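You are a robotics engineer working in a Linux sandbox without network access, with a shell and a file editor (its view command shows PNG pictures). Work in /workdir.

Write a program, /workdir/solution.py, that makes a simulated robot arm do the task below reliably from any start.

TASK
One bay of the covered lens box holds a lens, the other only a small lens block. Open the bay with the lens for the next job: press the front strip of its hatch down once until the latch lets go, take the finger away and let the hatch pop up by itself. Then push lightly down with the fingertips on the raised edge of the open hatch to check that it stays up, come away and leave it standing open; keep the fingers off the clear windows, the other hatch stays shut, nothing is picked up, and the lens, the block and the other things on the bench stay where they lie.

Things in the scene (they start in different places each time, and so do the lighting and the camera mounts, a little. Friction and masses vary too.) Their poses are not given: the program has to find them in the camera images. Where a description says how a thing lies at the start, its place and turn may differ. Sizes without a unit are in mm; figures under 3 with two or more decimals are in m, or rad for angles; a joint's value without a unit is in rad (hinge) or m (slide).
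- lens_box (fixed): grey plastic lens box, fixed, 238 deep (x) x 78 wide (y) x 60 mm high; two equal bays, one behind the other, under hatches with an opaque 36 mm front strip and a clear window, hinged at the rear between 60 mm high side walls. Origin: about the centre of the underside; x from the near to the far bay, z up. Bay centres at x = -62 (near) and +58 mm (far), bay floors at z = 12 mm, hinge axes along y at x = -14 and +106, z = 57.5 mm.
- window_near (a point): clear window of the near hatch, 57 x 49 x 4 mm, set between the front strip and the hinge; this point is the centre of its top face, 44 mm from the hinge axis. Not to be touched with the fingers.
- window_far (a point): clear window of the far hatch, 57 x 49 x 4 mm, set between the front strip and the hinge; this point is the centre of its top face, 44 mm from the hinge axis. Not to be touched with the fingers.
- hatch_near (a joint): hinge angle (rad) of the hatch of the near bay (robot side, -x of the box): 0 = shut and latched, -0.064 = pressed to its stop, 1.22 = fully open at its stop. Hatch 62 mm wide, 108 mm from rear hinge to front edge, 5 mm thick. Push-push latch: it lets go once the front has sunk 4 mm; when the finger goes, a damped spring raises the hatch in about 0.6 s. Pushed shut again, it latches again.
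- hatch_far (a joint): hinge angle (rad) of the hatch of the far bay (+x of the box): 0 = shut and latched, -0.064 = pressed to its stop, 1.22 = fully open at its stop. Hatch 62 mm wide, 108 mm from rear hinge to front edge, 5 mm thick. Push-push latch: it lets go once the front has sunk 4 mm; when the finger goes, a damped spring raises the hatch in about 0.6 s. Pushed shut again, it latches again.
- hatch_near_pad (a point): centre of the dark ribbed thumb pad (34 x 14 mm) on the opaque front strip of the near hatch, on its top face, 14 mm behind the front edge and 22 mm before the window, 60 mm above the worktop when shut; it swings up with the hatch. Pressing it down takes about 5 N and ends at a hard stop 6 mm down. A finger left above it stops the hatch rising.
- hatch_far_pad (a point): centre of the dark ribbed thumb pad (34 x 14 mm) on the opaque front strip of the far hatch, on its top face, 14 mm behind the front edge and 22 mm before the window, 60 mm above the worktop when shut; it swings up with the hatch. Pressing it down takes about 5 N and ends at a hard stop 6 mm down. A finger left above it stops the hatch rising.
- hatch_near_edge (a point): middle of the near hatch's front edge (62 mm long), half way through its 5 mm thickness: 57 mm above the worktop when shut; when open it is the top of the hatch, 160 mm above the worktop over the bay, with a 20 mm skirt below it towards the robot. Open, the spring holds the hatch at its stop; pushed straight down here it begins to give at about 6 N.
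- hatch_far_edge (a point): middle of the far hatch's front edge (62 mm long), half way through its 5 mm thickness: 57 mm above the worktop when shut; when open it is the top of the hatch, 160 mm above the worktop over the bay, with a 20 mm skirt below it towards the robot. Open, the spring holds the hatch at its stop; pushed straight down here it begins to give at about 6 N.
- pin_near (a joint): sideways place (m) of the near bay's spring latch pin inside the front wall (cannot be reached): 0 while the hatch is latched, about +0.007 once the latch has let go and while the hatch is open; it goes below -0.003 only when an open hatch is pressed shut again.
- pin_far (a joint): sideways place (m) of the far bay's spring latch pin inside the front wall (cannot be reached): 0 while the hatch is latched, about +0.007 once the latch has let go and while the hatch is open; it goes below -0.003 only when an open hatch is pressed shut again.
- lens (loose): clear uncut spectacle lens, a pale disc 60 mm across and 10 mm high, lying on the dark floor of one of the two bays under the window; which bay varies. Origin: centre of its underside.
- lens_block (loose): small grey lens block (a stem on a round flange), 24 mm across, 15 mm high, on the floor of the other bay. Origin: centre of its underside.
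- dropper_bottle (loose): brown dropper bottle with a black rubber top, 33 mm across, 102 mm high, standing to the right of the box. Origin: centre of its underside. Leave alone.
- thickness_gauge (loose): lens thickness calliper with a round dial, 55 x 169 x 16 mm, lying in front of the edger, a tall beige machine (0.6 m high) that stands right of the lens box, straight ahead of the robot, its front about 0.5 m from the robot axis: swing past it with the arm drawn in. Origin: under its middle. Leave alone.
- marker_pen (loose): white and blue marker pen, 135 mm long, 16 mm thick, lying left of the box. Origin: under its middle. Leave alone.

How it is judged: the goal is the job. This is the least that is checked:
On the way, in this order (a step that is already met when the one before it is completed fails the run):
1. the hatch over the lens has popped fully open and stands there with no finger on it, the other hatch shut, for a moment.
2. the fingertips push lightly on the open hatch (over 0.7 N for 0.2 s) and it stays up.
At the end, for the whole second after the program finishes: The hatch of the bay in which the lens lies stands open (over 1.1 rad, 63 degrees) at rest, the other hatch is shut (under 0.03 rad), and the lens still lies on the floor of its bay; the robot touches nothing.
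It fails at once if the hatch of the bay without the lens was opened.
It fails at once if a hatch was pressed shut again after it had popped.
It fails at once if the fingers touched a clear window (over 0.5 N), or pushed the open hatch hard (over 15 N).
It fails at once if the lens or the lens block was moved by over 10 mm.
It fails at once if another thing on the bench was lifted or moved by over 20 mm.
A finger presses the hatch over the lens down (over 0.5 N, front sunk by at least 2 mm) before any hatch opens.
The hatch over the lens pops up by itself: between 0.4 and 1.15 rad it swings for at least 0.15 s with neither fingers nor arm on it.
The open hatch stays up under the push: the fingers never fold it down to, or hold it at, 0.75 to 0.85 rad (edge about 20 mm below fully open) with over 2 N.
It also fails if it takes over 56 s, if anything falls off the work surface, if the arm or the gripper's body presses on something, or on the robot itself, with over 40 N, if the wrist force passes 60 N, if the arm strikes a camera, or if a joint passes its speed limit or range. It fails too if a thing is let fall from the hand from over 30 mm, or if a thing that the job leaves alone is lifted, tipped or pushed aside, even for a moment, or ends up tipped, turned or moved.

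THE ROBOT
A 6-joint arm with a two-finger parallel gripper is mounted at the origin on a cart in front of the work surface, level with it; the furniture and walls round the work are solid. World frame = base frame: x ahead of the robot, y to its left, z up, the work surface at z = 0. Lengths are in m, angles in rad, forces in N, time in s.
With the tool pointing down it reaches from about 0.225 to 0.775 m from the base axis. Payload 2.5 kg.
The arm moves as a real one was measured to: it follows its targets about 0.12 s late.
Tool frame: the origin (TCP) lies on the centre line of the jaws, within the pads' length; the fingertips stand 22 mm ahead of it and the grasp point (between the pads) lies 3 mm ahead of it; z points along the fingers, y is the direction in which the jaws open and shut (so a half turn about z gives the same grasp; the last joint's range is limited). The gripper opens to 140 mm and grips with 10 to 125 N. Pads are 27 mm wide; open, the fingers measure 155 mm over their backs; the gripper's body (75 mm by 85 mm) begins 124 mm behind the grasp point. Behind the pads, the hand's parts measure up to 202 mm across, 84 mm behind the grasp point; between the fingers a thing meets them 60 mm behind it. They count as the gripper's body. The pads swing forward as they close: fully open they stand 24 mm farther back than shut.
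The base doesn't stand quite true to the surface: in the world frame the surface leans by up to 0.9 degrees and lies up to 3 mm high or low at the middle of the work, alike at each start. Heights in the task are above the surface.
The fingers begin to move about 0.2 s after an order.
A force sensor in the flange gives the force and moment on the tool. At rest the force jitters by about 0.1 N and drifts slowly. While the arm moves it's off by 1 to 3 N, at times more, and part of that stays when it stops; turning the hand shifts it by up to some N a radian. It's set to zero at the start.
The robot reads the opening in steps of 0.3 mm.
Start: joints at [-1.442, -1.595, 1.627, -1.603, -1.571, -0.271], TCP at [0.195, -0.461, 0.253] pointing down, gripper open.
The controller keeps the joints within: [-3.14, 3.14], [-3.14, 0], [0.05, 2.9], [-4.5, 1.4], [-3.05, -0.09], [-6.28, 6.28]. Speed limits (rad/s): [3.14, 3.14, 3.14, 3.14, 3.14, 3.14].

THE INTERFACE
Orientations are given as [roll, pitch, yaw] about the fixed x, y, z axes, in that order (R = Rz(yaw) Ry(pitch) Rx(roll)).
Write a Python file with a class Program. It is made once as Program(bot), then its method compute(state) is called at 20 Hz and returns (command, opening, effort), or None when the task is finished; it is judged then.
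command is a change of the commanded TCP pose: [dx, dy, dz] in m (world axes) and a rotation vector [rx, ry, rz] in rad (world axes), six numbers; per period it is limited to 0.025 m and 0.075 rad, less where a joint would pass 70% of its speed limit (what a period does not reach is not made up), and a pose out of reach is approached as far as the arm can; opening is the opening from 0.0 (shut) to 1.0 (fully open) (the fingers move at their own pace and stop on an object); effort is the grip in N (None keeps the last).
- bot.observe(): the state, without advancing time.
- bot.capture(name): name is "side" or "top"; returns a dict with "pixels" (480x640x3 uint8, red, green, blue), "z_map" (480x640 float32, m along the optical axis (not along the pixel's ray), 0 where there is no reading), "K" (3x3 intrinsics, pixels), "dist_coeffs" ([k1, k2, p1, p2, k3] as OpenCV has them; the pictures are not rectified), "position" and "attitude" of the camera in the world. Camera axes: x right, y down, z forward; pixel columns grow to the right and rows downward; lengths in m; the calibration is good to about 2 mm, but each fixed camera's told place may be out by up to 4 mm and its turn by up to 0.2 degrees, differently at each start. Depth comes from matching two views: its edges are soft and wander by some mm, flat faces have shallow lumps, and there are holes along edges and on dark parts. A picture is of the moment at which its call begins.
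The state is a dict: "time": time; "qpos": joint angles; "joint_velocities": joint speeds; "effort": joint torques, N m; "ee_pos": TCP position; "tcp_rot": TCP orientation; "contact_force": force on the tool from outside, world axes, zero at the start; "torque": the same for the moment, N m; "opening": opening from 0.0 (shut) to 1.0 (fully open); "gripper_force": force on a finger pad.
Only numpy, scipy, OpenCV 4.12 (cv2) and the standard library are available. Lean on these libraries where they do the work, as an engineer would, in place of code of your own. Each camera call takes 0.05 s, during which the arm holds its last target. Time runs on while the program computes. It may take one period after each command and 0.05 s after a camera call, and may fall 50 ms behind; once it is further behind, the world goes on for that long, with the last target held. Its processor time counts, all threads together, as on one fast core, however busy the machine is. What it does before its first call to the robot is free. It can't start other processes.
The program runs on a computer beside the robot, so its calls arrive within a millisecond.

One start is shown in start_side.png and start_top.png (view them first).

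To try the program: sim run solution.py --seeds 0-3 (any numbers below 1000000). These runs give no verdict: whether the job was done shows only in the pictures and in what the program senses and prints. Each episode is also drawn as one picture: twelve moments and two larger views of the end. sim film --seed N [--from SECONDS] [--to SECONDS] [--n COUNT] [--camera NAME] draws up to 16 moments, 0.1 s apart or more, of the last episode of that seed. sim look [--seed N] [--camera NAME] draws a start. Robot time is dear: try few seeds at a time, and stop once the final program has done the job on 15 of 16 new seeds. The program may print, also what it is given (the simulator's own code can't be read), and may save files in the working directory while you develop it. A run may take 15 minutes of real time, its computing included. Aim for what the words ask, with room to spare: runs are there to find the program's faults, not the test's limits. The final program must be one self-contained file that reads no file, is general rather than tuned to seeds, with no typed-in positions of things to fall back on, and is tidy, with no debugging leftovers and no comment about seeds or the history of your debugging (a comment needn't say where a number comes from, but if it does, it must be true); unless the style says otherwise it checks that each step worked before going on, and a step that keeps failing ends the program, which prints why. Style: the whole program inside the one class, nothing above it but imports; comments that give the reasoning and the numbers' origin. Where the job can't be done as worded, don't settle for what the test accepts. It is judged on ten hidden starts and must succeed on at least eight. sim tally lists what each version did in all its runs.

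View /workdir/start_side.png

View /workdir/start_top.png

```bash
cd /workdir; ls -la; sim --help; sim run --help; sim film --help; sim look --help; python -V; nproc
```

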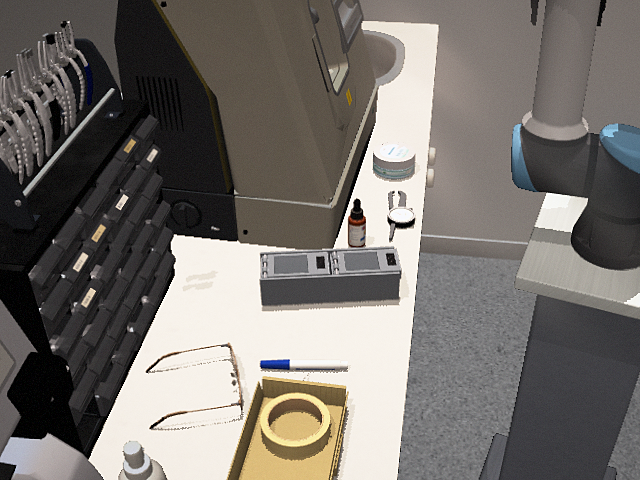

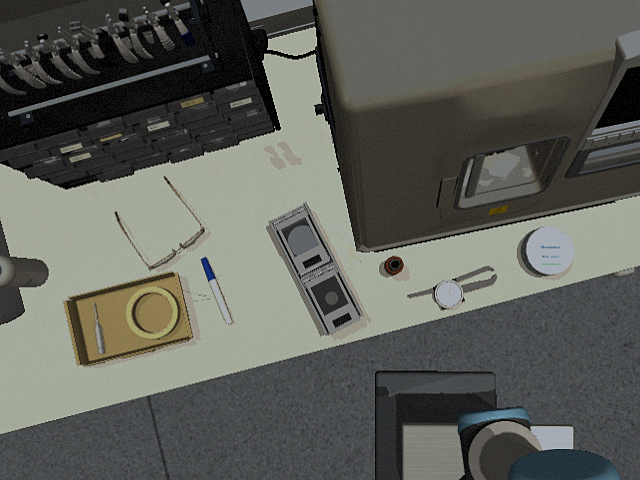

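```text
total 1088
drwxr-xr-x  3 agent agent   4096 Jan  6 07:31 .
drwxr-xr-x 23 root  root    4096 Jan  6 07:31 ..
drwxr-xr-x  2 agent agent   4096 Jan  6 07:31 pics
-rw-r--r--  1 agent agent 539140 Jan  1  1970 start_side.png
-rw-r--r--  1 agent agent 559585 Jan  1  1970 start_top.png
usage: sim [-h] {run,look,film,tally} ...

positional arguments:
  {run,look,film,tally}

options:
  -h, --help            show this help message and exit
usage: sim run [-h] [--seeds SEEDS] [--film] program

positional arguments:
  program

options:
  -h, --help     show this help message and exit
  --seeds SEEDS
  --film
usage: sim film [-h] [--seed SEED] [--from START] [--to STOP] [--n N]
                [--camera CAMERA]

options:
  -h, --help       show this help message and exit
  --seed SEED
  --from START
  --to STOP
  --n N
  --camera CAMERA
usage: sim look [-h] [--seed SEED] [--camera CAMERA]

options:
  -h, --help       show this help message and exit
  --seed SEED
  --camera CAMERA
Python 3.13.15
4
```

```bash
cd /workdir; mkdir -p data; cat > grab.py <<'E'
import numpy as np, pickle, time, glob
class Program:
    def __init__(s,bot):
        s.bot=bot
    def compute(s,st):
        d={'state':st}
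        for n in ('top','side'):
            d[n]=[s.bot.capture(n) for _ in range(3)]
        k=len(glob.glob('data/g*.pkl'))
        pickle.dump(d,open(f'data/g{k}.pkl','wb'))
        if k==0:
            print(st)
            for n in ('top','side'): print({a:b for a,b in d[n][0].items() if a not in('pixels','z_map')})
        return None
E
sim run grab.py --seeds 0-7; ls data pics
```

```text
seed 0: ran (1.6 s)
  peaks (forces smoothed over 0.04 s; joint_speed as a share of its limit): {'wrist_N': 0.02, 'joint_speed': 0.0}
  printed:
    {'time': 0.0, 'qpos': array([-1.442304, -1.5945  ,  1.627212, -1.6035  , -1.5708  , -0.27132 ]), 'joint_velocities': array([ 5.01060467e-04, -1.98232083e-04, -9.96003019e-04, -2.71177725e-04,
           -1.32365330e-03, -3.61673987e-05]), 'effort': array([ 3.39357696e-01, -2.29762594e+01, -2.36794882e+01, -2.64046826e+00,
            1.21177685e-02,  8.13282235e-03]), 'ee_pos': array([ 0.19462059, -0.46057285,  0.25319296]), 'tcp_rot': array([ 3.14159135e+00,  9.00661524e-06, -1.17098400e+00]), 'contact_force': array([0., 0., 0.]), 'torque': array([-7.51530466e-05, -1.05742738e-03,  6.39648817e-04]), 'gripper_force': 0.0, 'opening': 0.9997714285714285}
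    {'K': array([[721.21308317,   0.        , 331.51158477],
           [  0.        , 721.21308317, 243.10691616],
           [  0.        ,   0.        ,   1.        ]]), 'dist_coeffs': array([-0.01675051,  0.        ,  0.        ,  0.        ,  0.        ]), 'position': array([0.38548504, 0.31180864, 1.37365978]), 'attitude': array([-3.06437003, -0.01278736, -1.56665686])}
    {'K': array([[766.6304153 ,   0.        , 316.6359843 ],
           [  0.        , 766.6304153 , 233.20325668],
           [  0.        ,   0.        ,   1.        ]]), 'dist_coeffs': array([-0.14119013,  0.        ,  0.        ,  0.        ,  0.        ]), 'position': array([-0.00951686,  1.26069254,  0.80977795]), 'attitude': array([-2.1646709 ,  0.00354423, -2.69614941])}
seed 1: ran (1.6 s)
  peaks (forces smoothed over 0.04 s; joint_speed as a share of its limit): {'wrist_N': 0.02, 'joint_speed': 0.0}
seed 2: ran (1.6 s)
  peaks (forces smoothed over 0.04 s; joint_speed as a share of its limit): {'wrist_N': 0.02, 'joint_speed': 0.0}
seed 3: ran (1.6 s)
  peaks (forces smoothed over 0.04 s; joint_speed as a share of its limit): {'wrist_N': 0.02, 'joint_speed': 0.0}
seed 4: ran (1.6 s)
  peaks (forces smoothed over 0.04 s; joint_speed as a share of its limit): {'wrist_N': 0.02, 'joint_speed': 0.0}
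seed 5: ran (1.6 s)
  peaks (forces smoothed over 0.04 s; joint_speed as a share of its limit): {'wrist_N': 0.02, 'joint_speed': 0.0}
seed 6: ran (1.6 s)
  peaks (forces smoothed over 0.04 s; joint_speed as a share of its limit): {'wrist_N': 0.02, 'joint_speed': 0.0}
seed 7: ran (1.6 s)
  peaks (forces smoothed over 0.04 s; joint_speed as a share of its limit): {'wrist_N': 0.02, 'joint_speed': 0.0}
8 run
data:
g0.pkl
g1.pkl
g2.pkl
g3.pkl
g4.pkl
g5.pkl
g6.pkl
g7.pkl

pics:
```

```bash
cd /workdir; cat > viz.py <<'E'
import numpy as np, pickle, cv2
from scipy.spatial.transform import Rotation as R
def cloud(c):
    v,u=np.mgrid[:480,:640]
    n=cv2.undistortPoints(np.stack([u,v],-1).reshape(-1,1,2).astype(float),c['K'],c['dist_coeffs']).reshape(480,640,2)
    z=c['z_map']
    P=np.dstack([n*z[...,None],z])@R.from_euler('xyz',c['attitude']).as_matrix().T+c['position']
    P[z==0]=np.nan
    return P
def proj(c,P):
    Rm=R.from_euler('xyz',c['attitude']).as_matrix()
    q=(P.reshape(-1,3)-c['position'])@Rm
    return cv2.projectPoints(q,np.zeros(3),np.zeros(3),c['K'],c['dist_coeffs'])[0].reshape(P.shape[:-1]+(2,))
if __name__=='__main__':
  for n in('top','side'):
    rows=[]
    for k in range(8):
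        d=pickle.load(open(f'data/g{k}.pkl','rb')); c=d[n][0]
        P=cloud(c)
        u,v=proj(c,np.array([[.47,.33,.05]]))[0].astype(int)
        if k==0: print(u,v)
        sl=np.s_[v-90:v+90,u-80:u+80] if n=='top' else np.s_[v-70:v+70,u-110:u+110]
        a=c['pixels'][sl][...,::-1]
        h=cv2.applyColorMap(np.clip(np.nan_to_num((P[sl][...,2]+.01)/.09*255),0,255).astype('uint8'),cv2.COLORMAP_JET); h[np.isnan(P[sl][...,2])]=0
        rows.append(np.vstack([a,h]))
    im=np.vstack([np.hstack(rows[:4]),np.hstack(rows[4:])])
    s=2.5 if n=='top' else 2
    cv2.imwrite(f'{n}_m.png',cv2.resize(im,None,fx=s,fy=s,interpolation=cv2.INTER_CUBIC))
E
python viz.py
```

View /workdir/top_m.png

View /workdir/side_m.png

```text
312 252
299 259
```

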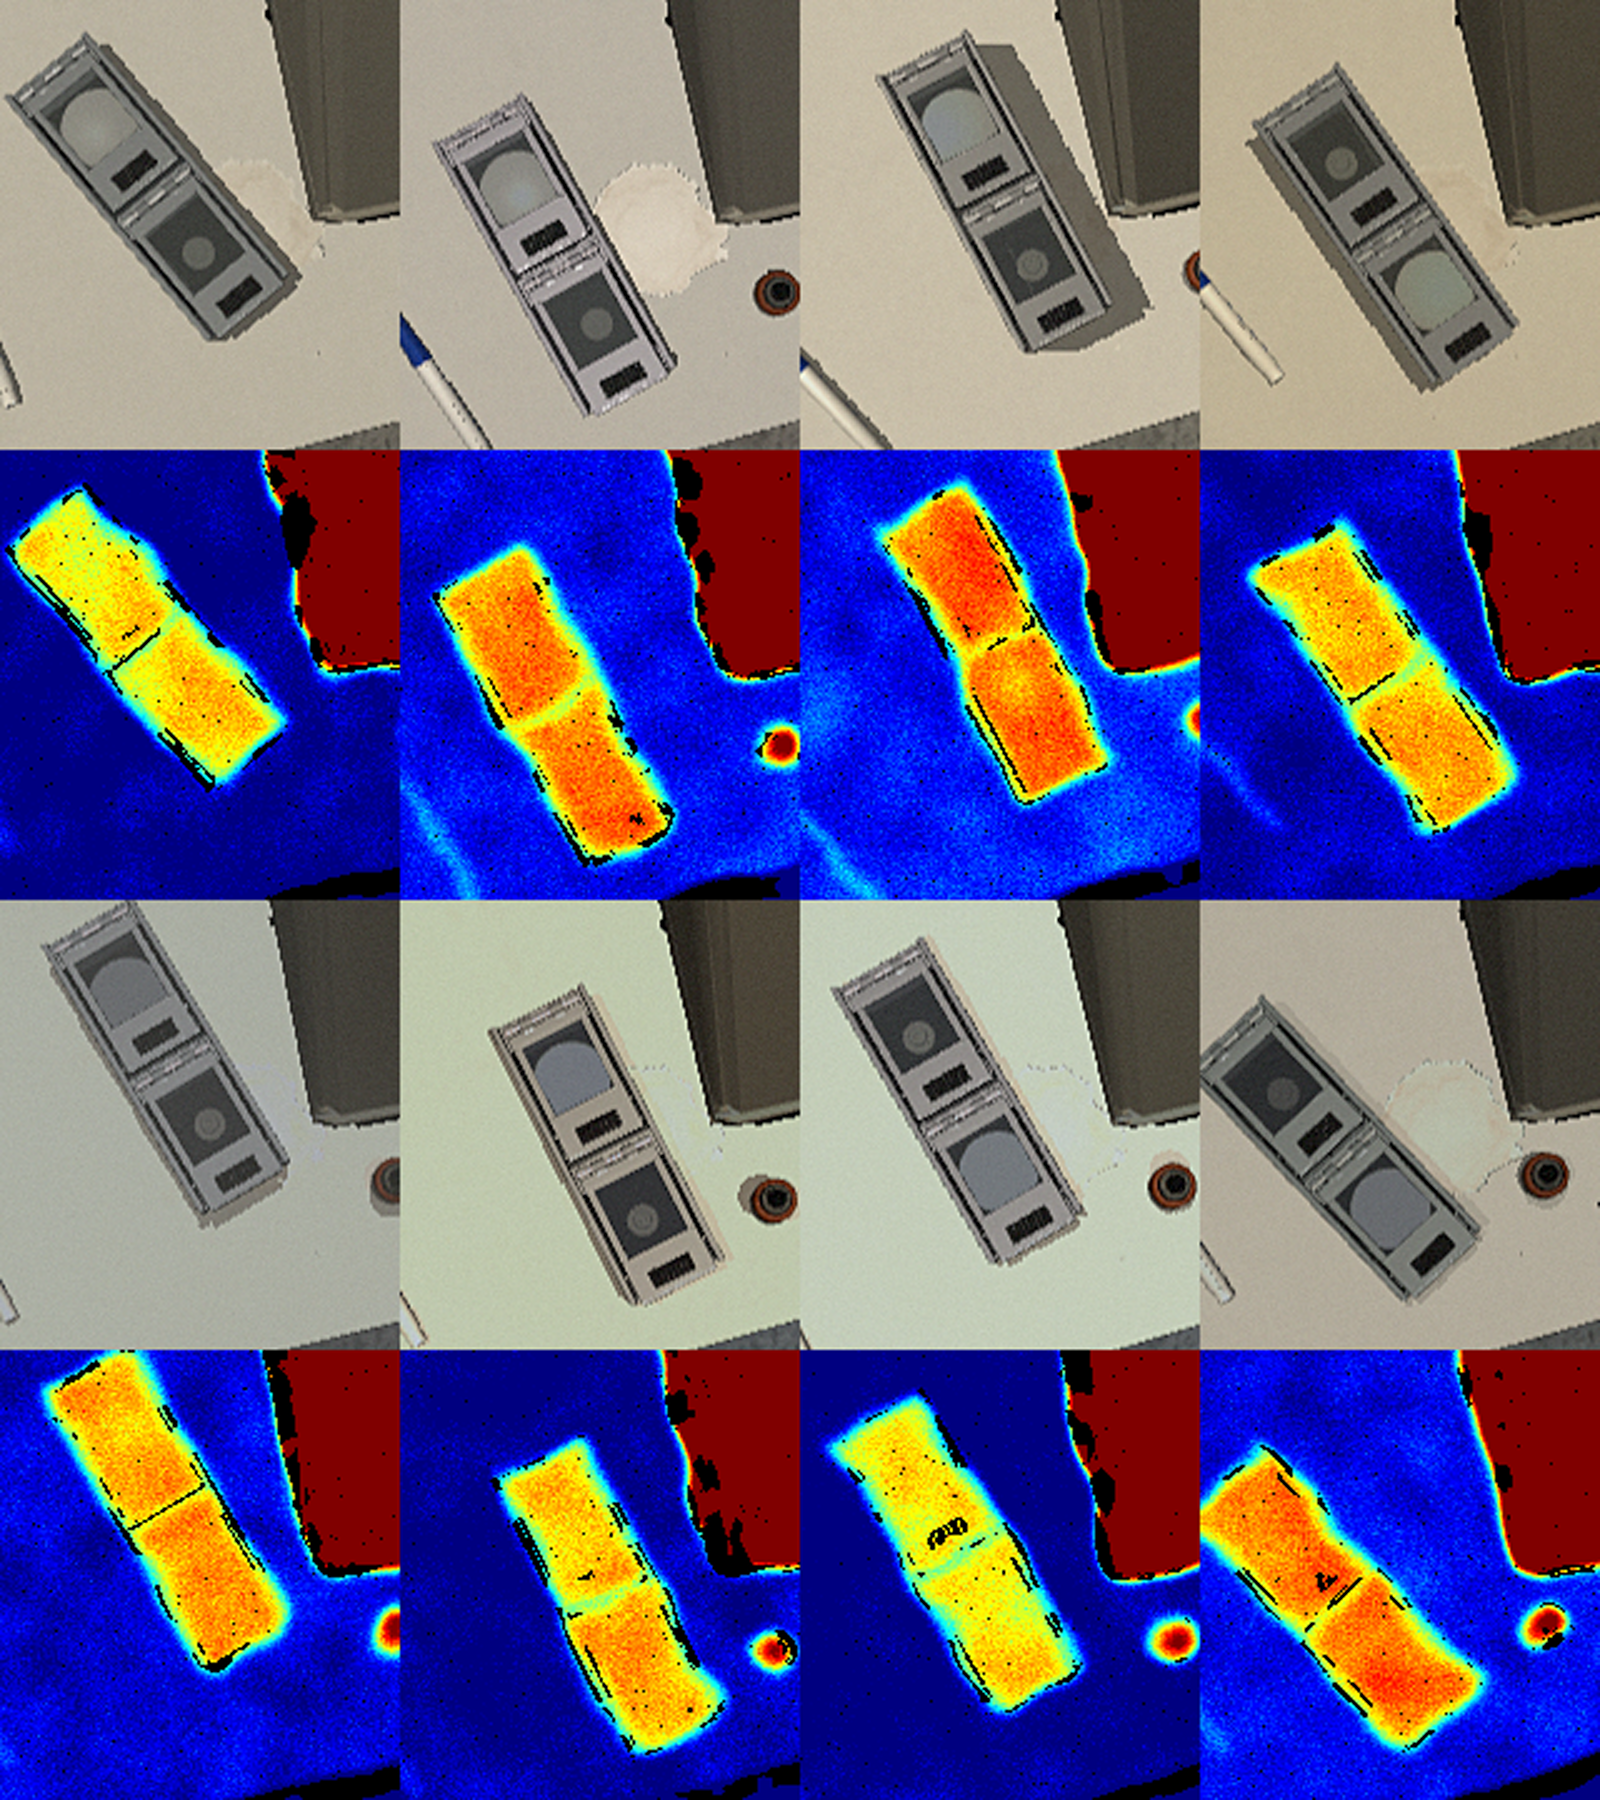

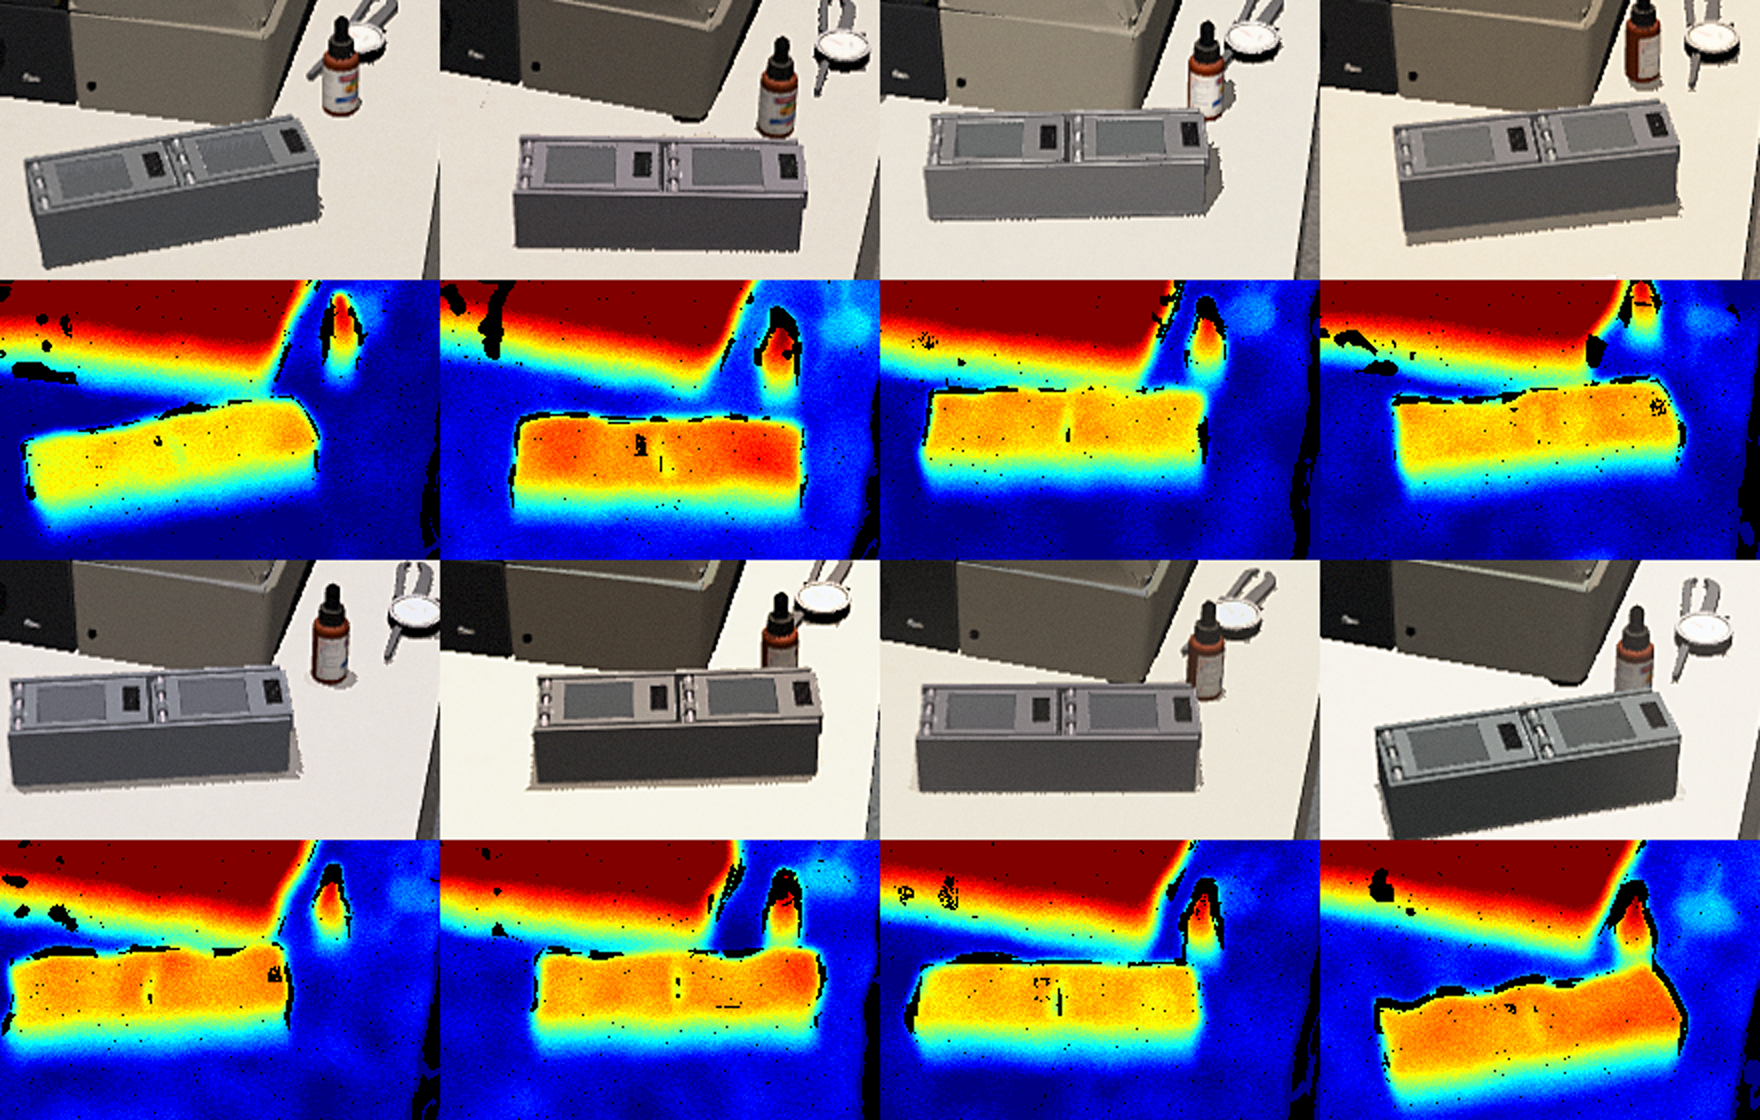

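```bash
cd /workdir; cat > env.py <<'E'
from viz import *
ims=[]
for k in (2,5):
    d=pickle.load(open(f'data/g{k}.pkl','rb'))
    P=np.vstack([cloud(d[n][0]).reshape(-1,3) for n in('top','side')]); P=P[np.isfinite(P[:,0])]
    H=np.full((300,300),-.1)
    i=((1.0-P[:,0])/.004).astype(int); j=((0.8-P[:,1])/.004).astype(int); m=(i>=0)&(i<300)&(j>=0)&(j<300)
    np.maximum.at(H,(i[m],j[m]),P[m,2])
    im=cv2.applyColorMap(np.clip((H+.1)/.8*255,0,255).astype('uint8'),cv2.COLORMAP_TURBO)
    im=cv2.resize(im,None,fx=3,fy=3,interpolation=0)
    for t in range(13):
        cv2.line(im,(0,t*75),(900,t*75),(255,255,255),1);cv2.line(im,(t*75,0),(t*75,900),(255,255,255),1)
        cv2.putText(im,f'{1-t*.1:.1f}',(0,t*75),0,.5,(255,255,255));cv2.putText(im,f'{.8-t*.1:.1f}',(t*75,890),0,.5,(255,255,255))
    ims.append(im)
    for z in np.arange(.1,.65,.05):
        Q=P[(abs(P[:,2]-z)<.01)&(P[:,0]>.42)&(P[:,0]<.8)&(P[:,1]>0.05)&(P[:,1]<.33)]
        if len(Q): print(k,round(z,2),'xmin',np.percentile(Q[:,0],1).round(3),'ymax',np.percentile(Q[:,1],99).round(3))
cv2.imwrite('env.png',np.hstack(ims))
E
python env.py
```

View /workdir/env.png

```text
2 0.1 xmin 0.471 ymax 0.321
2 0.15 xmin 0.479 ymax 0.318
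2 0.2 xmin 0.492 ymax 0.317
2 0.25 xmin 0.512 ymax 0.313
2 0.3 xmin 0.522 ymax 0.321
2 0.35 xmin 0.536 ymax 0.322
2 0.4 xmin 0.552 ymax 0.321
2 0.45 xmin 0.564 ymax 0.316
2 0.5 xmin 0.579 ymax 0.305
2 0.55 xmin 0.591 ymax 0.299
2 0.6 xmin 0.625 ymax 0.265
5 0.1 xmin 0.473 ymax 0.321
5 0.15 xmin 0.483 ymax 0.315
5 0.2 xmin 0.498 ymax 0.309
5 0.25 xmin 0.508 ymax 0.305
5 0.3 xmin 0.523 ymax 0.322
5 0.35 xmin 0.535 ymax 0.318
5 0.4 xmin 0.548 ymax 0.32
5 0.45 xmin 0.565 ymax 0.309
5 0.5 xmin 0.577 ymax 0.307
5 0.55 xmin 0.591 ymax 0.296
```

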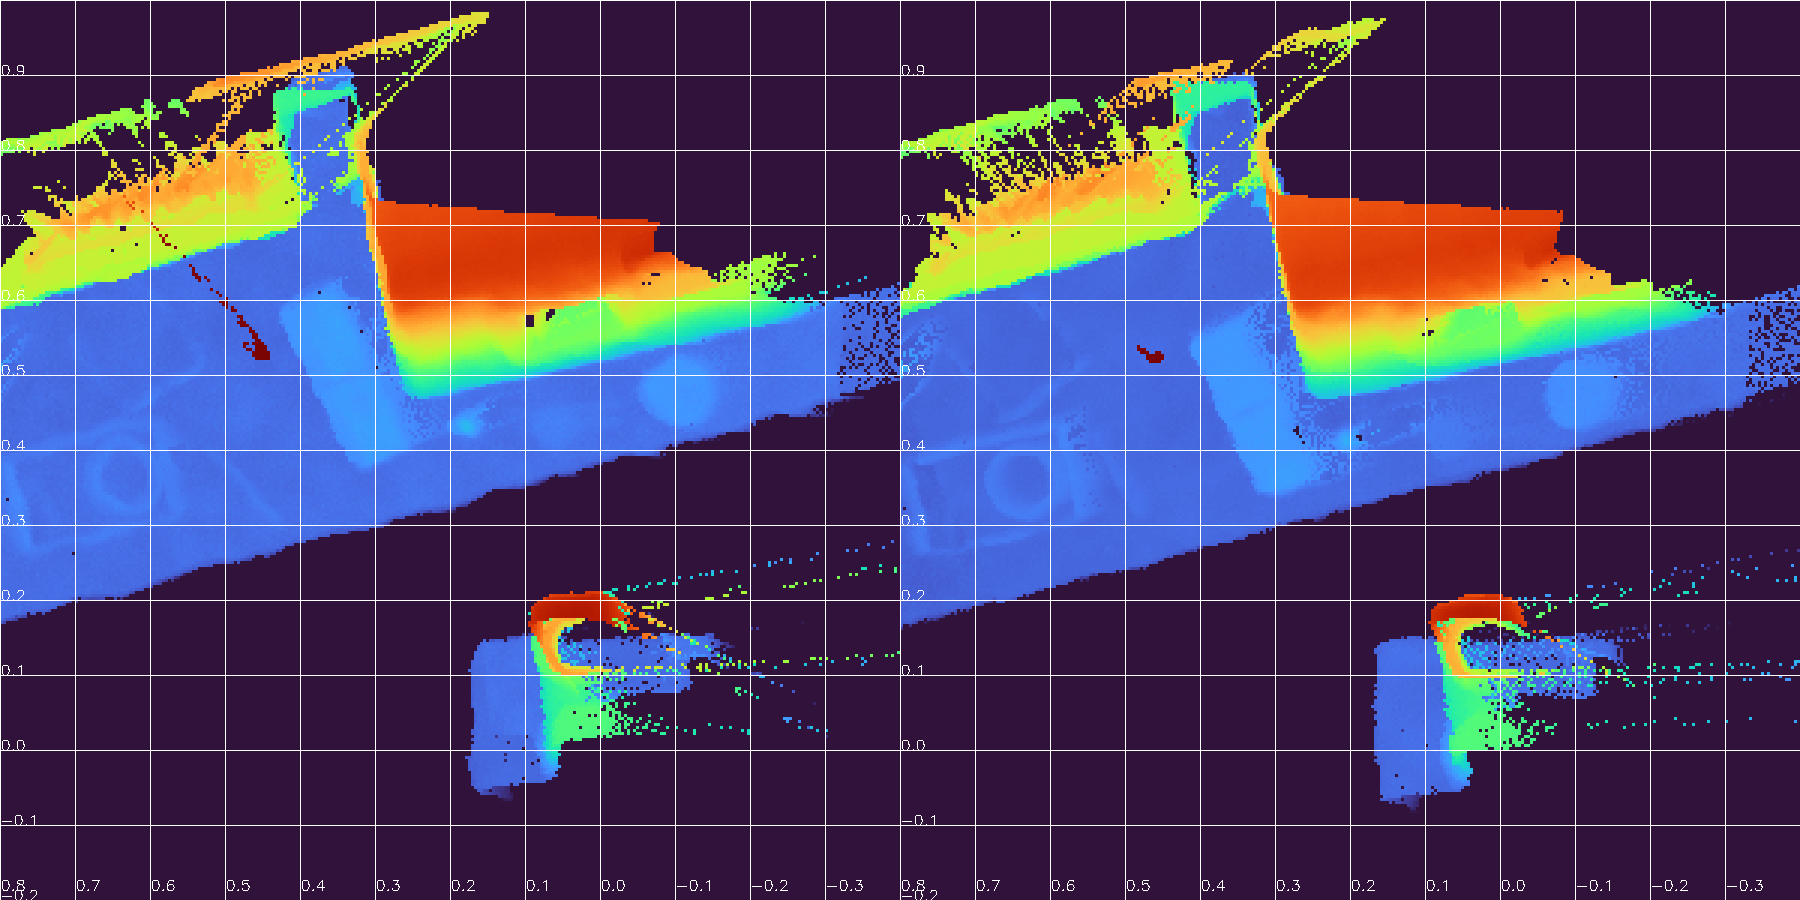

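```bash
cd /workdir; cat > blob.py <<'E'
from viz import *
for k in range(8):
    d=pickle.load(open(f'data/g{k}.pkl','rb'))
    for n in('top','side'):
        P=cloud(d[n][0]); m=(P[...,2]>.66)&(P[...,1]>.35)&(P[...,0]>.3)
        if m.any(): print(k,n,m.sum(),np.argwhere(m).min(0),np.argwhere(m).max(0),P[m].min(0).round(2),P[m].max(0).round(2))
    a,b=d['top'][0],d['top'][1]
    print(' frame diff',np.std(a['pixels'].astype(float)-b['pixels']),np.median(abs(a['z_map']-b['z_map'])))
d=pickle.load(open(f'data/g2.pkl','rb'))
cv2.imwrite('t.png',np.hstack([d['top'][0]['pixels'][...,::-1],cv2.applyColorMap((d['top'][0]['z_map']*120).clip(0,255).astype('uint8'),cv2.COLORMAP_TURBO)]))
E
python blob.py
```

View /workdir/t.png

```text
0 top 236 [0 0] [11 29] [0.52 0.45 0.99] [0.54 0.48 1.05]
 frame diff 4.187738772328253 0.0037219524
1 top 1238 [0 0] [25 93] [0.52 0.41 0.67] [0.68 0.6  1.06]
 frame diff 4.256234013956783 0.003785491
2 top 353 [0 0] [12 47] [0.52 0.44 0.67] [0.68 0.58 1.05]
 frame diff 4.227198987305295 0.0038237274
3 top 3 [0 0] [0 2] [0.54 0.47 0.99] [0.54 0.47 0.99]
 frame diff 4.319627100539818 0.00376904
 frame diff 4.426318798273512 0.0037736893
5 top 236 [0 0] [11 30] [0.52 0.45 0.99] [0.54 0.48 1.04]
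 frame diff 4.42204666063488 0.0037768781
6 top 1918 [0 0] [ 35 108] [0.52 0.4  0.66] [0.69 0.59 1.06]
 frame diff 4.295069696505671 0.0036105514
7 top 148 [0 0] [ 6 29] [0.52 0.44 0.68] [0.66 0.58 1.04]
 frame diff 4.569416962743672 0.0037112236
```

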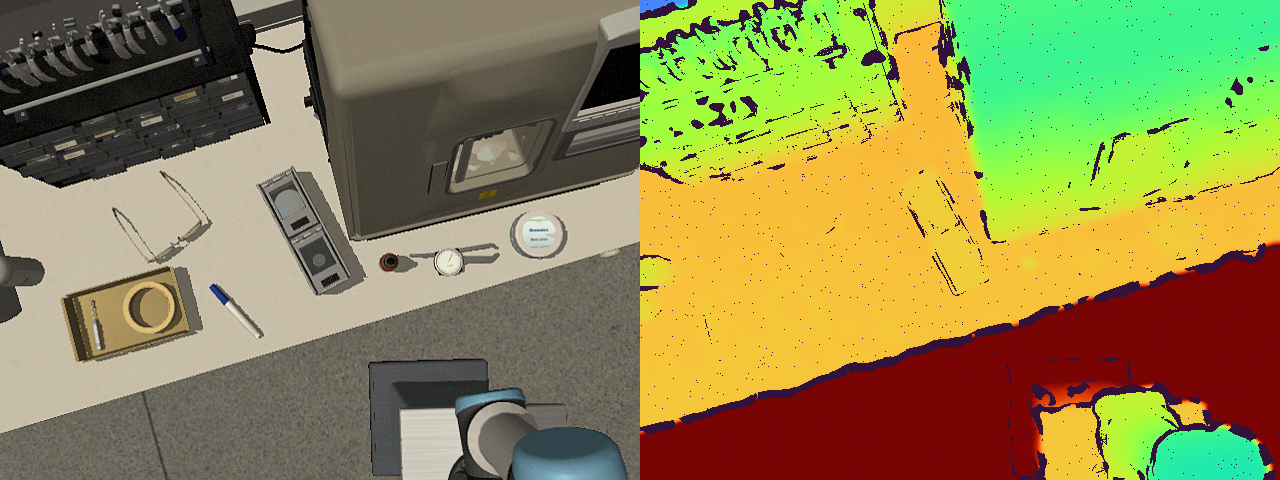

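```bash
cd /workdir; cat > solution.py <<'E'
import cv2
import numpy as np
from scipy.spatial.transform import Rotation


class Program:
    """Opens the lens box's bay that holds the lens and checks that its hatch stays up.

    The job is one generator, run(), which yields a command each period.
    "Box frame" is the task's: x from the near to the far bay, z up from the
    underside. Lengths are in m, angles in rad, forces in N.
    """

    class Failure(Exception):
        """A step did not work; the message says why."""

    PERIOD = 0.05

    # The box, from the task's description.
    BOX_SIZE = (0.238, 0.078)
    BOX_TOP = 0.060
    HINGE_X = {"near": -0.014, "far": 0.106}
    HINGE_Z = 0.0575
    HATCH_LENGTH = 0.108
    PAD_RADIUS = 0.094      # hinge to thumb pad, 14 mm short of the front edge
    WINDOW_RADIUS = 0.044   # hinge to the window's centre
    OPEN_ANGLE = 1.22

    # The shut fingers, from the task's description.
    TIP_AHEAD = 0.022       # TCP to fingertips
    TIP_HALF = 0.0075       # half their joint thickness, (155 - 140) / 2 mm

    # The hand leans back towards the robot by 20 degrees. That keeps the wrist
    # off the edger, keeps the hand out of the hatch's swing, lifts the side of
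    # the fingertips that faces the window, and sets them square on the edge
    # of the open hatch.
    LEAN = np.pi / 2 - OPEN_ANGLE

    # The swing past the edger: its front is about 0.5 m out and the shut hand
    # reaches less than 0.1 m beyond the TCP. The height clears the bottle
    # (102 mm) and an open hatch (160 mm).
    SWING_RADIUS = 0.36
    SWING_HEIGHT = 0.26

    def __init__(self, bot):
        self.bot = bot
        self.state = None
        self.position = None    # commanded TCP pose, summed up from the commands
        self.rotation = None
        self.origin = None      # the box frame in the world
        self.axes = None
        self.job = self.run()

    def compute(self, state):
        self.state = state
        return next(self.job, None)

    # ------------------------------------------------------------------ the job

    def run(self):
        self.position = np.array(self.state["ee_pos"])
        self.rotation = Rotation.from_euler("xyz", self.state["tcp_rot"])
        try:
            bay = yield from self.survey()
            yield from self.swing_to_box()
            yield from self.open_hatch(bay)
            yield from self.test_hatch(bay)
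            print(f"Done: the {bay} hatch stands open and stayed up under the push.")
        except self.Failure as why:
            print(f"Stopped: {why}.")

    def survey(self):
        """Finds the box and returns the bay with the lens."""
        for _ in range(3):
            try:
                top, side = self.look("top"), self.look("side")
                self.locate_box(top, side)
                return self.choose_bay(top)
            except self.Failure as why:
                reason = why
                yield from self.wait(0.2)
        raise reason

    # --------------------------------------------------------------- perception

    def look(self, name, frames=3):
        """A camera's view, with the noise averaged over a few frames."""
        shots = [self.bot.capture(name) for _ in range(frames)]
        view = dict(shots[0])
        view["turn"] = Rotation.from_euler("xyz", view["attitude"]).as_matrix()
        view["grey"] = np.mean([cv2.cvtColor(s["pixels"], cv2.COLOR_RGB2GRAY) for s in shots],
                               axis=0, dtype=np.float32)
        depths = np.array([s["z_map"] for s in shots])
        view["z_map"] = depths.sum(0) / np.maximum((depths > 0).sum(0), 1)
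        return view

    @staticmethod
    def cloud(view):
        """World points of the pixels that have a depth reading."""
        rows, cols = np.nonzero(view["z_map"])
        pixels = np.column_stack([cols, rows]).astype(np.float32)[:, None]
        rays = cv2.undistortPoints(pixels, view["K"], view["dist_coeffs"])[:, 0]
        points = np.column_stack([rays, np.ones(len(rays))]) * view["z_map"][rows, cols, None]
        return points @ view["turn"].T + view["position"]

    def to_world(self, point):
        return self.origin + np.asarray(point) @ self.axes.T

    def set_box_frame(self, origin, direction):
        self.origin = np.asarray(origin)
        self.axes = Rotation.from_euler("z", np.arctan2(direction[1], direction[0])).as_matrix()

    def pad(self, bay):
        """Centre of the shut hatch's thumb pad, in the box frame."""
        return np.array([self.HINGE_X[bay] - self.PAD_RADIUS, 0.0, self.BOX_TOP])

    def patch(self, view, centre, half_x, half_y):
        """The picture of a level patch (box frame), 1 mm a pixel; rows run along x."""
        x, y = np.mgrid[-half_x:half_x + 1, -half_y:half_y + 1] * 0.001
        points = self.to_world(centre + np.dstack([x, y, np.zeros_like(x)]).reshape(-1, 3))
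        pixels, _ = cv2.projectPoints((points - view["position"]) @ view["turn"], np.zeros(3),
                                      np.zeros(3), view["K"], view["dist_coeffs"])
        pixels = pixels.reshape(*x.shape, 2).astype(np.float32)
        return cv2.remap(view["grey"], pixels, None, cv2.INTER_LINEAR)

    def outline_box(self, top):
        """Rough box frame: the flat top of the box's size and height in the depth picture."""
        points = self.cloud(top)
        # +-20 mm covers the surface's lean and the depth errors.
        points = points[abs(points[:, 2] - self.BOX_TOP) < 0.020]
        cell, reach = 0.003, 0.9
        size = int(2 * reach / cell) + 1
        cells = np.round((points[abs(points[:, :2]).max(1) < reach, :2] + reach) / cell).astype(int)
        mask = np.zeros((size, size), np.uint8)
        mask[cells[:, 1], cells[:, 0]] = 1
        # Fill holes and the gap between the hatches, then drop everything narrow,
        # such as the rims that soft depth edges draw round taller things.
        for operation, width in ((cv2.MORPH_CLOSE, 4), (cv2.MORPH_OPEN, 12)):
            disc = cv2.getStructuringElement(cv2.MORPH_ELLIPSE, (width + 1, width + 1))
            mask = cv2.morphologyEx(mask, operation, disc)
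        found = []
        for contour in cv2.findContours(mask, cv2.RETR_EXTERNAL, cv2.CHAIN_APPROX_SIMPLE)[0]:
            corners = cv2.boxPoints(cv2.minAreaRect(contour)) * cell - reach
            short, long = sorted(np.diff(corners[:3], axis=0), key=np.linalg.norm)
            misfit = abs(np.linalg.norm([long, short], axis=1) - self.BOX_SIZE).max()
            found.append((misfit, corners.mean(0), long))
        misfit, centre, along = min(found, key=lambda f: f[0], default=(np.inf, None, None))
        if misfit > 0.025:
            raise self.Failure("nothing on the bench has the size of the lens box")
        self.set_box_frame([*centre, 0.0], along * np.sign(along @ centre))

    def sight_pad(self, view, bay):
        """Unit ray from the camera to a thumb pad: a dark 14 x 34 mm bar on a pale strip."""
        template = np.pad(np.zeros((15, 35), np.float32), 5, constant_values=1)
        search = 25     # mm either way, for the rough frame's and the camera's errors
        picture = self.patch(view, self.pad(bay), 12 + search, 22 + search)
        _, score, _, (col, row) = cv2.minMaxLoc(
            cv2.matchTemplate(picture, template, cv2.TM_CCOEFF_NORMED))
        if score < 0.6:
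            raise self.Failure(f"the {bay} thumb pad cannot be made out")
        shift = np.array([row - search, col - search, 0]) * 0.001
        ray = self.to_world(self.pad(bay) + shift) - view["position"]
        return ray / np.linalg.norm(ray)

    def locate_box(self, top, side):
        """Box frame from the two pads, each triangulated from both cameras.

        The colour pictures are far sharper than the depth, and using both
        cameras averages their mounting errors.
        """
        self.outline_box(top)
        pads = []
        for bay in ("near", "far"):
            across, offsets = [], []
            for view in (top, side):
                ray = self.sight_pad(view, bay)
                across.append(np.eye(3) - np.outer(ray, ray))
                offsets.append(across[-1] @ view["position"])
            pads.append(np.linalg.solve(sum(across), sum(offsets)))
        near, far = pads
        if abs(np.linalg.norm(far - near) - np.linalg.norm(self.pad("far") - self.pad("near"))) > 0.005:
            raise self.Failure("the thumb pads are not the right distance apart")
        self.set_box_frame(self.origin, far - near)
        self.origin = (near + far - self.axes @ (self.pad("near") + self.pad("far"))) / 2

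    def pale_share(self, top, bay):
        """The share of a window through which something paler than the floor shows."""
        centre = np.array([self.HINGE_X[bay] - self.WINDOW_RADIUS, 0.0, self.BOX_TOP])
        picture = self.patch(top, centre, 25, 21)   # the window less a rim of 3.5 mm
        dark, pale = np.percentile(picture, [2, 95])
        return np.mean(picture > (dark + pale) / 2), np.median(picture)

    def choose_bay(self, top):
        near, far = self.pale_share(top, "near"), self.pale_share(top, "far")
        return "near" if near[0] > far[0] else "far"
E
cat > off.py <<'E'
import numpy as np,pickle,glob,time,cv2
import solution
class Bot:
    def __init__(s,d): s.d=d;s.i=0
    def capture(s,n): s.i+=1; return s.d[n][s.i%3]
ims=[]
for k in range(len(glob.glob('data/g*.pkl'))):
    d=pickle.load(open(f'data/g{k}.pkl','rb')); p=solution.Program(Bot(d))
    t=time.process_time(); top,side=p.look('top'),p.look('side')
    p.outline_box(top); o0=p.origin.copy(); y0=np.arctan2(p.axes[1,0],p.axes[0,0])
    p.locate_box(top,side); t=time.process_time()-t
    res=[]
    for v in (top,side):
      for b in('near','far'):
        pic=p.patch(v,p.pad(b),37,47); T=np.pad(np.zeros((15,35),np.float32),5,constant_values=1)
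        _,s,_,(c,r)=cv2.minMaxLoc(cv2.matchTemplate(pic,T,cv2.TM_CCOEFF_NORMED)); res.append((round(s,2),r-25,c-25))
    print(k,p.origin.round(4),((o0-p.origin)@p.axes*1000).round(),np.degrees([y0,np.arctan2(p.axes[1,0],p.axes[0,0])]).round(1),res,np.round([p.pale_share(top,b) for b in('near','far')],2).tolist(),p.choose_bay(top),round(t,2))
    ims.append(p.patch(top,np.array([0,0,.06]),135,50))
cv2.imwrite('t.png',cv2.resize(np.hstack(ims[-16:]).astype('uint8'),None,fx=1.2 if len(ims)>8 else 2,fy=1.2 if len(ims)>8 else 2))
E
python off.py
cat > clr.py <<'E'
from viz import *
import solution,glob
from scipy.spatial import cKDTree
from scipy.optimize import least_squares
a=[0,-.425,-.3922,0,0,0];dd=[.1625,0,0,.1333,.0997,.0996+.222];al=[np.pi/2,0,0,np.pi/2,-np.pi/2,0]
def fk(q):
    T=np.diag([-1.,-1,1,1]);o=[]
    for i in range(6):
        c,s,ca,sa=np.cos(q[i]),np.sin(q[i]),np.cos(al[i]),np.sin(al[i])
        T=T@np.array([[c,-s*ca,s*sa,a[i]*c],[s,c*ca,-c*sa,a[i]*s],[0,sa,ca,dd[i]],[0,0,0,1]]);o.append(T)
    return o
class Bot:
    def __init__(s,d): s.d=d
    def capture(s,n): return s.d[n][0]
for k in range(len(glob.glob('data/g*.pkl'))):
    d=pickle.load(open(f'data/g{k}.pkl','rb')); p=solution.Program(Bot(d)); top,side=p.look('top'),p.look('side');p.locate_box(top,side)
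    if k==0: print(fk(d['state']['qpos'])[-1].round(3))
    P=np.vstack([p.cloud(top),p.cloud(side)]);P=P[(P[:,2]>.12)&(P[:,0]>.44)&(P[:,2]<.65)];tr=cKDTree(P[::3])
    out=[]
    for lean in (0,.35):
      for tip in ([.012,0,.055],[.069,0,.16],[.069,0,.2],[-.17,0,.1]):
        z=p.axes@[np.sin(lean),0,-np.cos(lean)];x=-p.axes[:,1];Rm=np.column_stack([x,np.cross(z,x),z]);pos=p.to_world(tip)-.022*z
        f=lambda q:np.r_[fk(q)[-1][:3,3]-pos,(fk(q)[-1][:3,:3]-Rm).ravel()]
        q=least_squares(f,[.4,-1.5,1.6,-1.6,-1.57,1.3]).x;F=fk(q);o=[T[:3,3] for T in F]
        seg=[(o[1],o[2],.045),(o[2]-.05*F[2][:3,2],o[3],.045),(o[3]-.05*F[3][:3,2],o[4],.045),(o[4]-.05*z,pos-.12*z,.045)]
        out.append(round(min(tr.query(np.linspace(A,B,15))[0].min()-r for A,B,r in seg),3))
    print(k,np.array(out),q.round(2))
E
python clr.py
```

View /workdir/t.png

```text
0 [ 0.5011  0.3719 -0.0121] [ 0. -0. 12.] [39.1 40. ] [(0.93, 1, -1), (0.94, 2, 0), (0.94, -2, -1), (0.93, -1, 2)] [[0.2, 60.86], [0.87, 136.05]] far 0.43
1 [ 0.4529  0.368  -0.002 ] [-6.  3.  2.] [27.  28.9] [(0.92, -1, 1), (0.93, -1, 0), (0.95, 0, -1), (0.94, 0, 0)] [[0.2, 64.85], [0.8, 136.82]] far 0.4
2 [ 0.5015  0.3363 -0.0096] [-5. -0. 10.] [25.2 26.7] [(0.92, -2, 0), (0.93, -1, 0), (0.93, 1, -1), (0.93, 2, 0)] [[0.21, 59.54], [0.79, 136.72]] far 0.41
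3 [0.4746 0.3435 0.0024] [-4.  3. -2.] [35.4 33.9] [(0.92, 1, 0), (0.93, 0, 0), (0.93, 0, -1), (0.93, -1, 1)] [[0.91, 129.68], [0.21, 57.5]] near 0.39
4 [ 0.5264  0.3599 -0.0047] [-5.  0.  5.] [32.5 32.5] [(0.93, 0, 0), (0.94, 0, 0), (0.93, 0, 0), (0.94, 1, 0)] [[0.2, 64.35], [0.75, 108.39]] far 0.45
5 [ 0.4604  0.3275 -0.0019] [-6.  3.  2.] [26.6 25.6] [(0.93, 0, 0), (0.91, -1, 1), (0.93, 0, -1), (0.94, 0, 2)] [[0.2, 51.45], [0.8, 115.69]] far 0.42
6 [ 0.4944  0.3649 -0.0045] [-8. -0.  4.] [29.7 28.8] [(0.92, -2, 1), (0.93, -2, 0), (0.94, 2, -1), (0.94, 1, 1)] [[0.87, 119.18], [0.2, 54.46]] near 0.43
7 [ 0.4573  0.3812 -0.0041] [-4. -0.  4.] [39.8 42.7] [(0.94, 0, 0), (0.94, 0, 0), (0.94, 0, -1), (0.93, 0, 1)] [[0.92, 106.01], [0.22, 44.42]] near 0.43
[[-0.921 -0.389 -0.     0.194]
 [-0.389  0.921  0.    -0.461]
 [ 0.     0.    -1.     0.253]
 [ 0.     0.     0.     1.   ]]
0 [ 0.014 -0.006  0.006  0.085  0.046  0.064  0.068  0.118] [ 0.18 -1.88  2.38 -2.37 -1.4  -0.49]
1 [0.054 0.036 0.046 0.154 0.071 0.082 0.084 0.187] [ 0.4  -2.    2.43 -2.34 -1.53 -0.1 ]
2 [0.027 0.005 0.017 0.102 0.021 0.028 0.03  0.138] [ 0.28 -1.93  2.41 -2.39 -1.51 -0.17]
3 [0.047 0.03  0.04  0.12  0.039 0.052 0.054 0.156] [ 0.2  -2.03  2.42 -2.29 -1.44 -0.37]
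4 [-0.    -0.02  -0.011  0.075  0.029  0.043  0.044  0.108] [ 0.24 -1.85  2.34 -2.4  -1.46 -0.31]
5 [0.036 0.045 0.047 0.148 0.045 0.047 0.048 0.188] [ 0.3  -2.07  2.46 -2.3  -1.52 -0.15]
6 [0.026 0.003 0.011 0.113 0.053 0.062 0.061 0.148] [ 0.34 -1.9   2.38 -2.39 -1.51 -0.16]
7 [0.047 0.027 0.035 0.118 0.07  0.086 0.089 0.149] [ 0.2  -1.99  2.42 -2.3  -1.39 -0.51]
```

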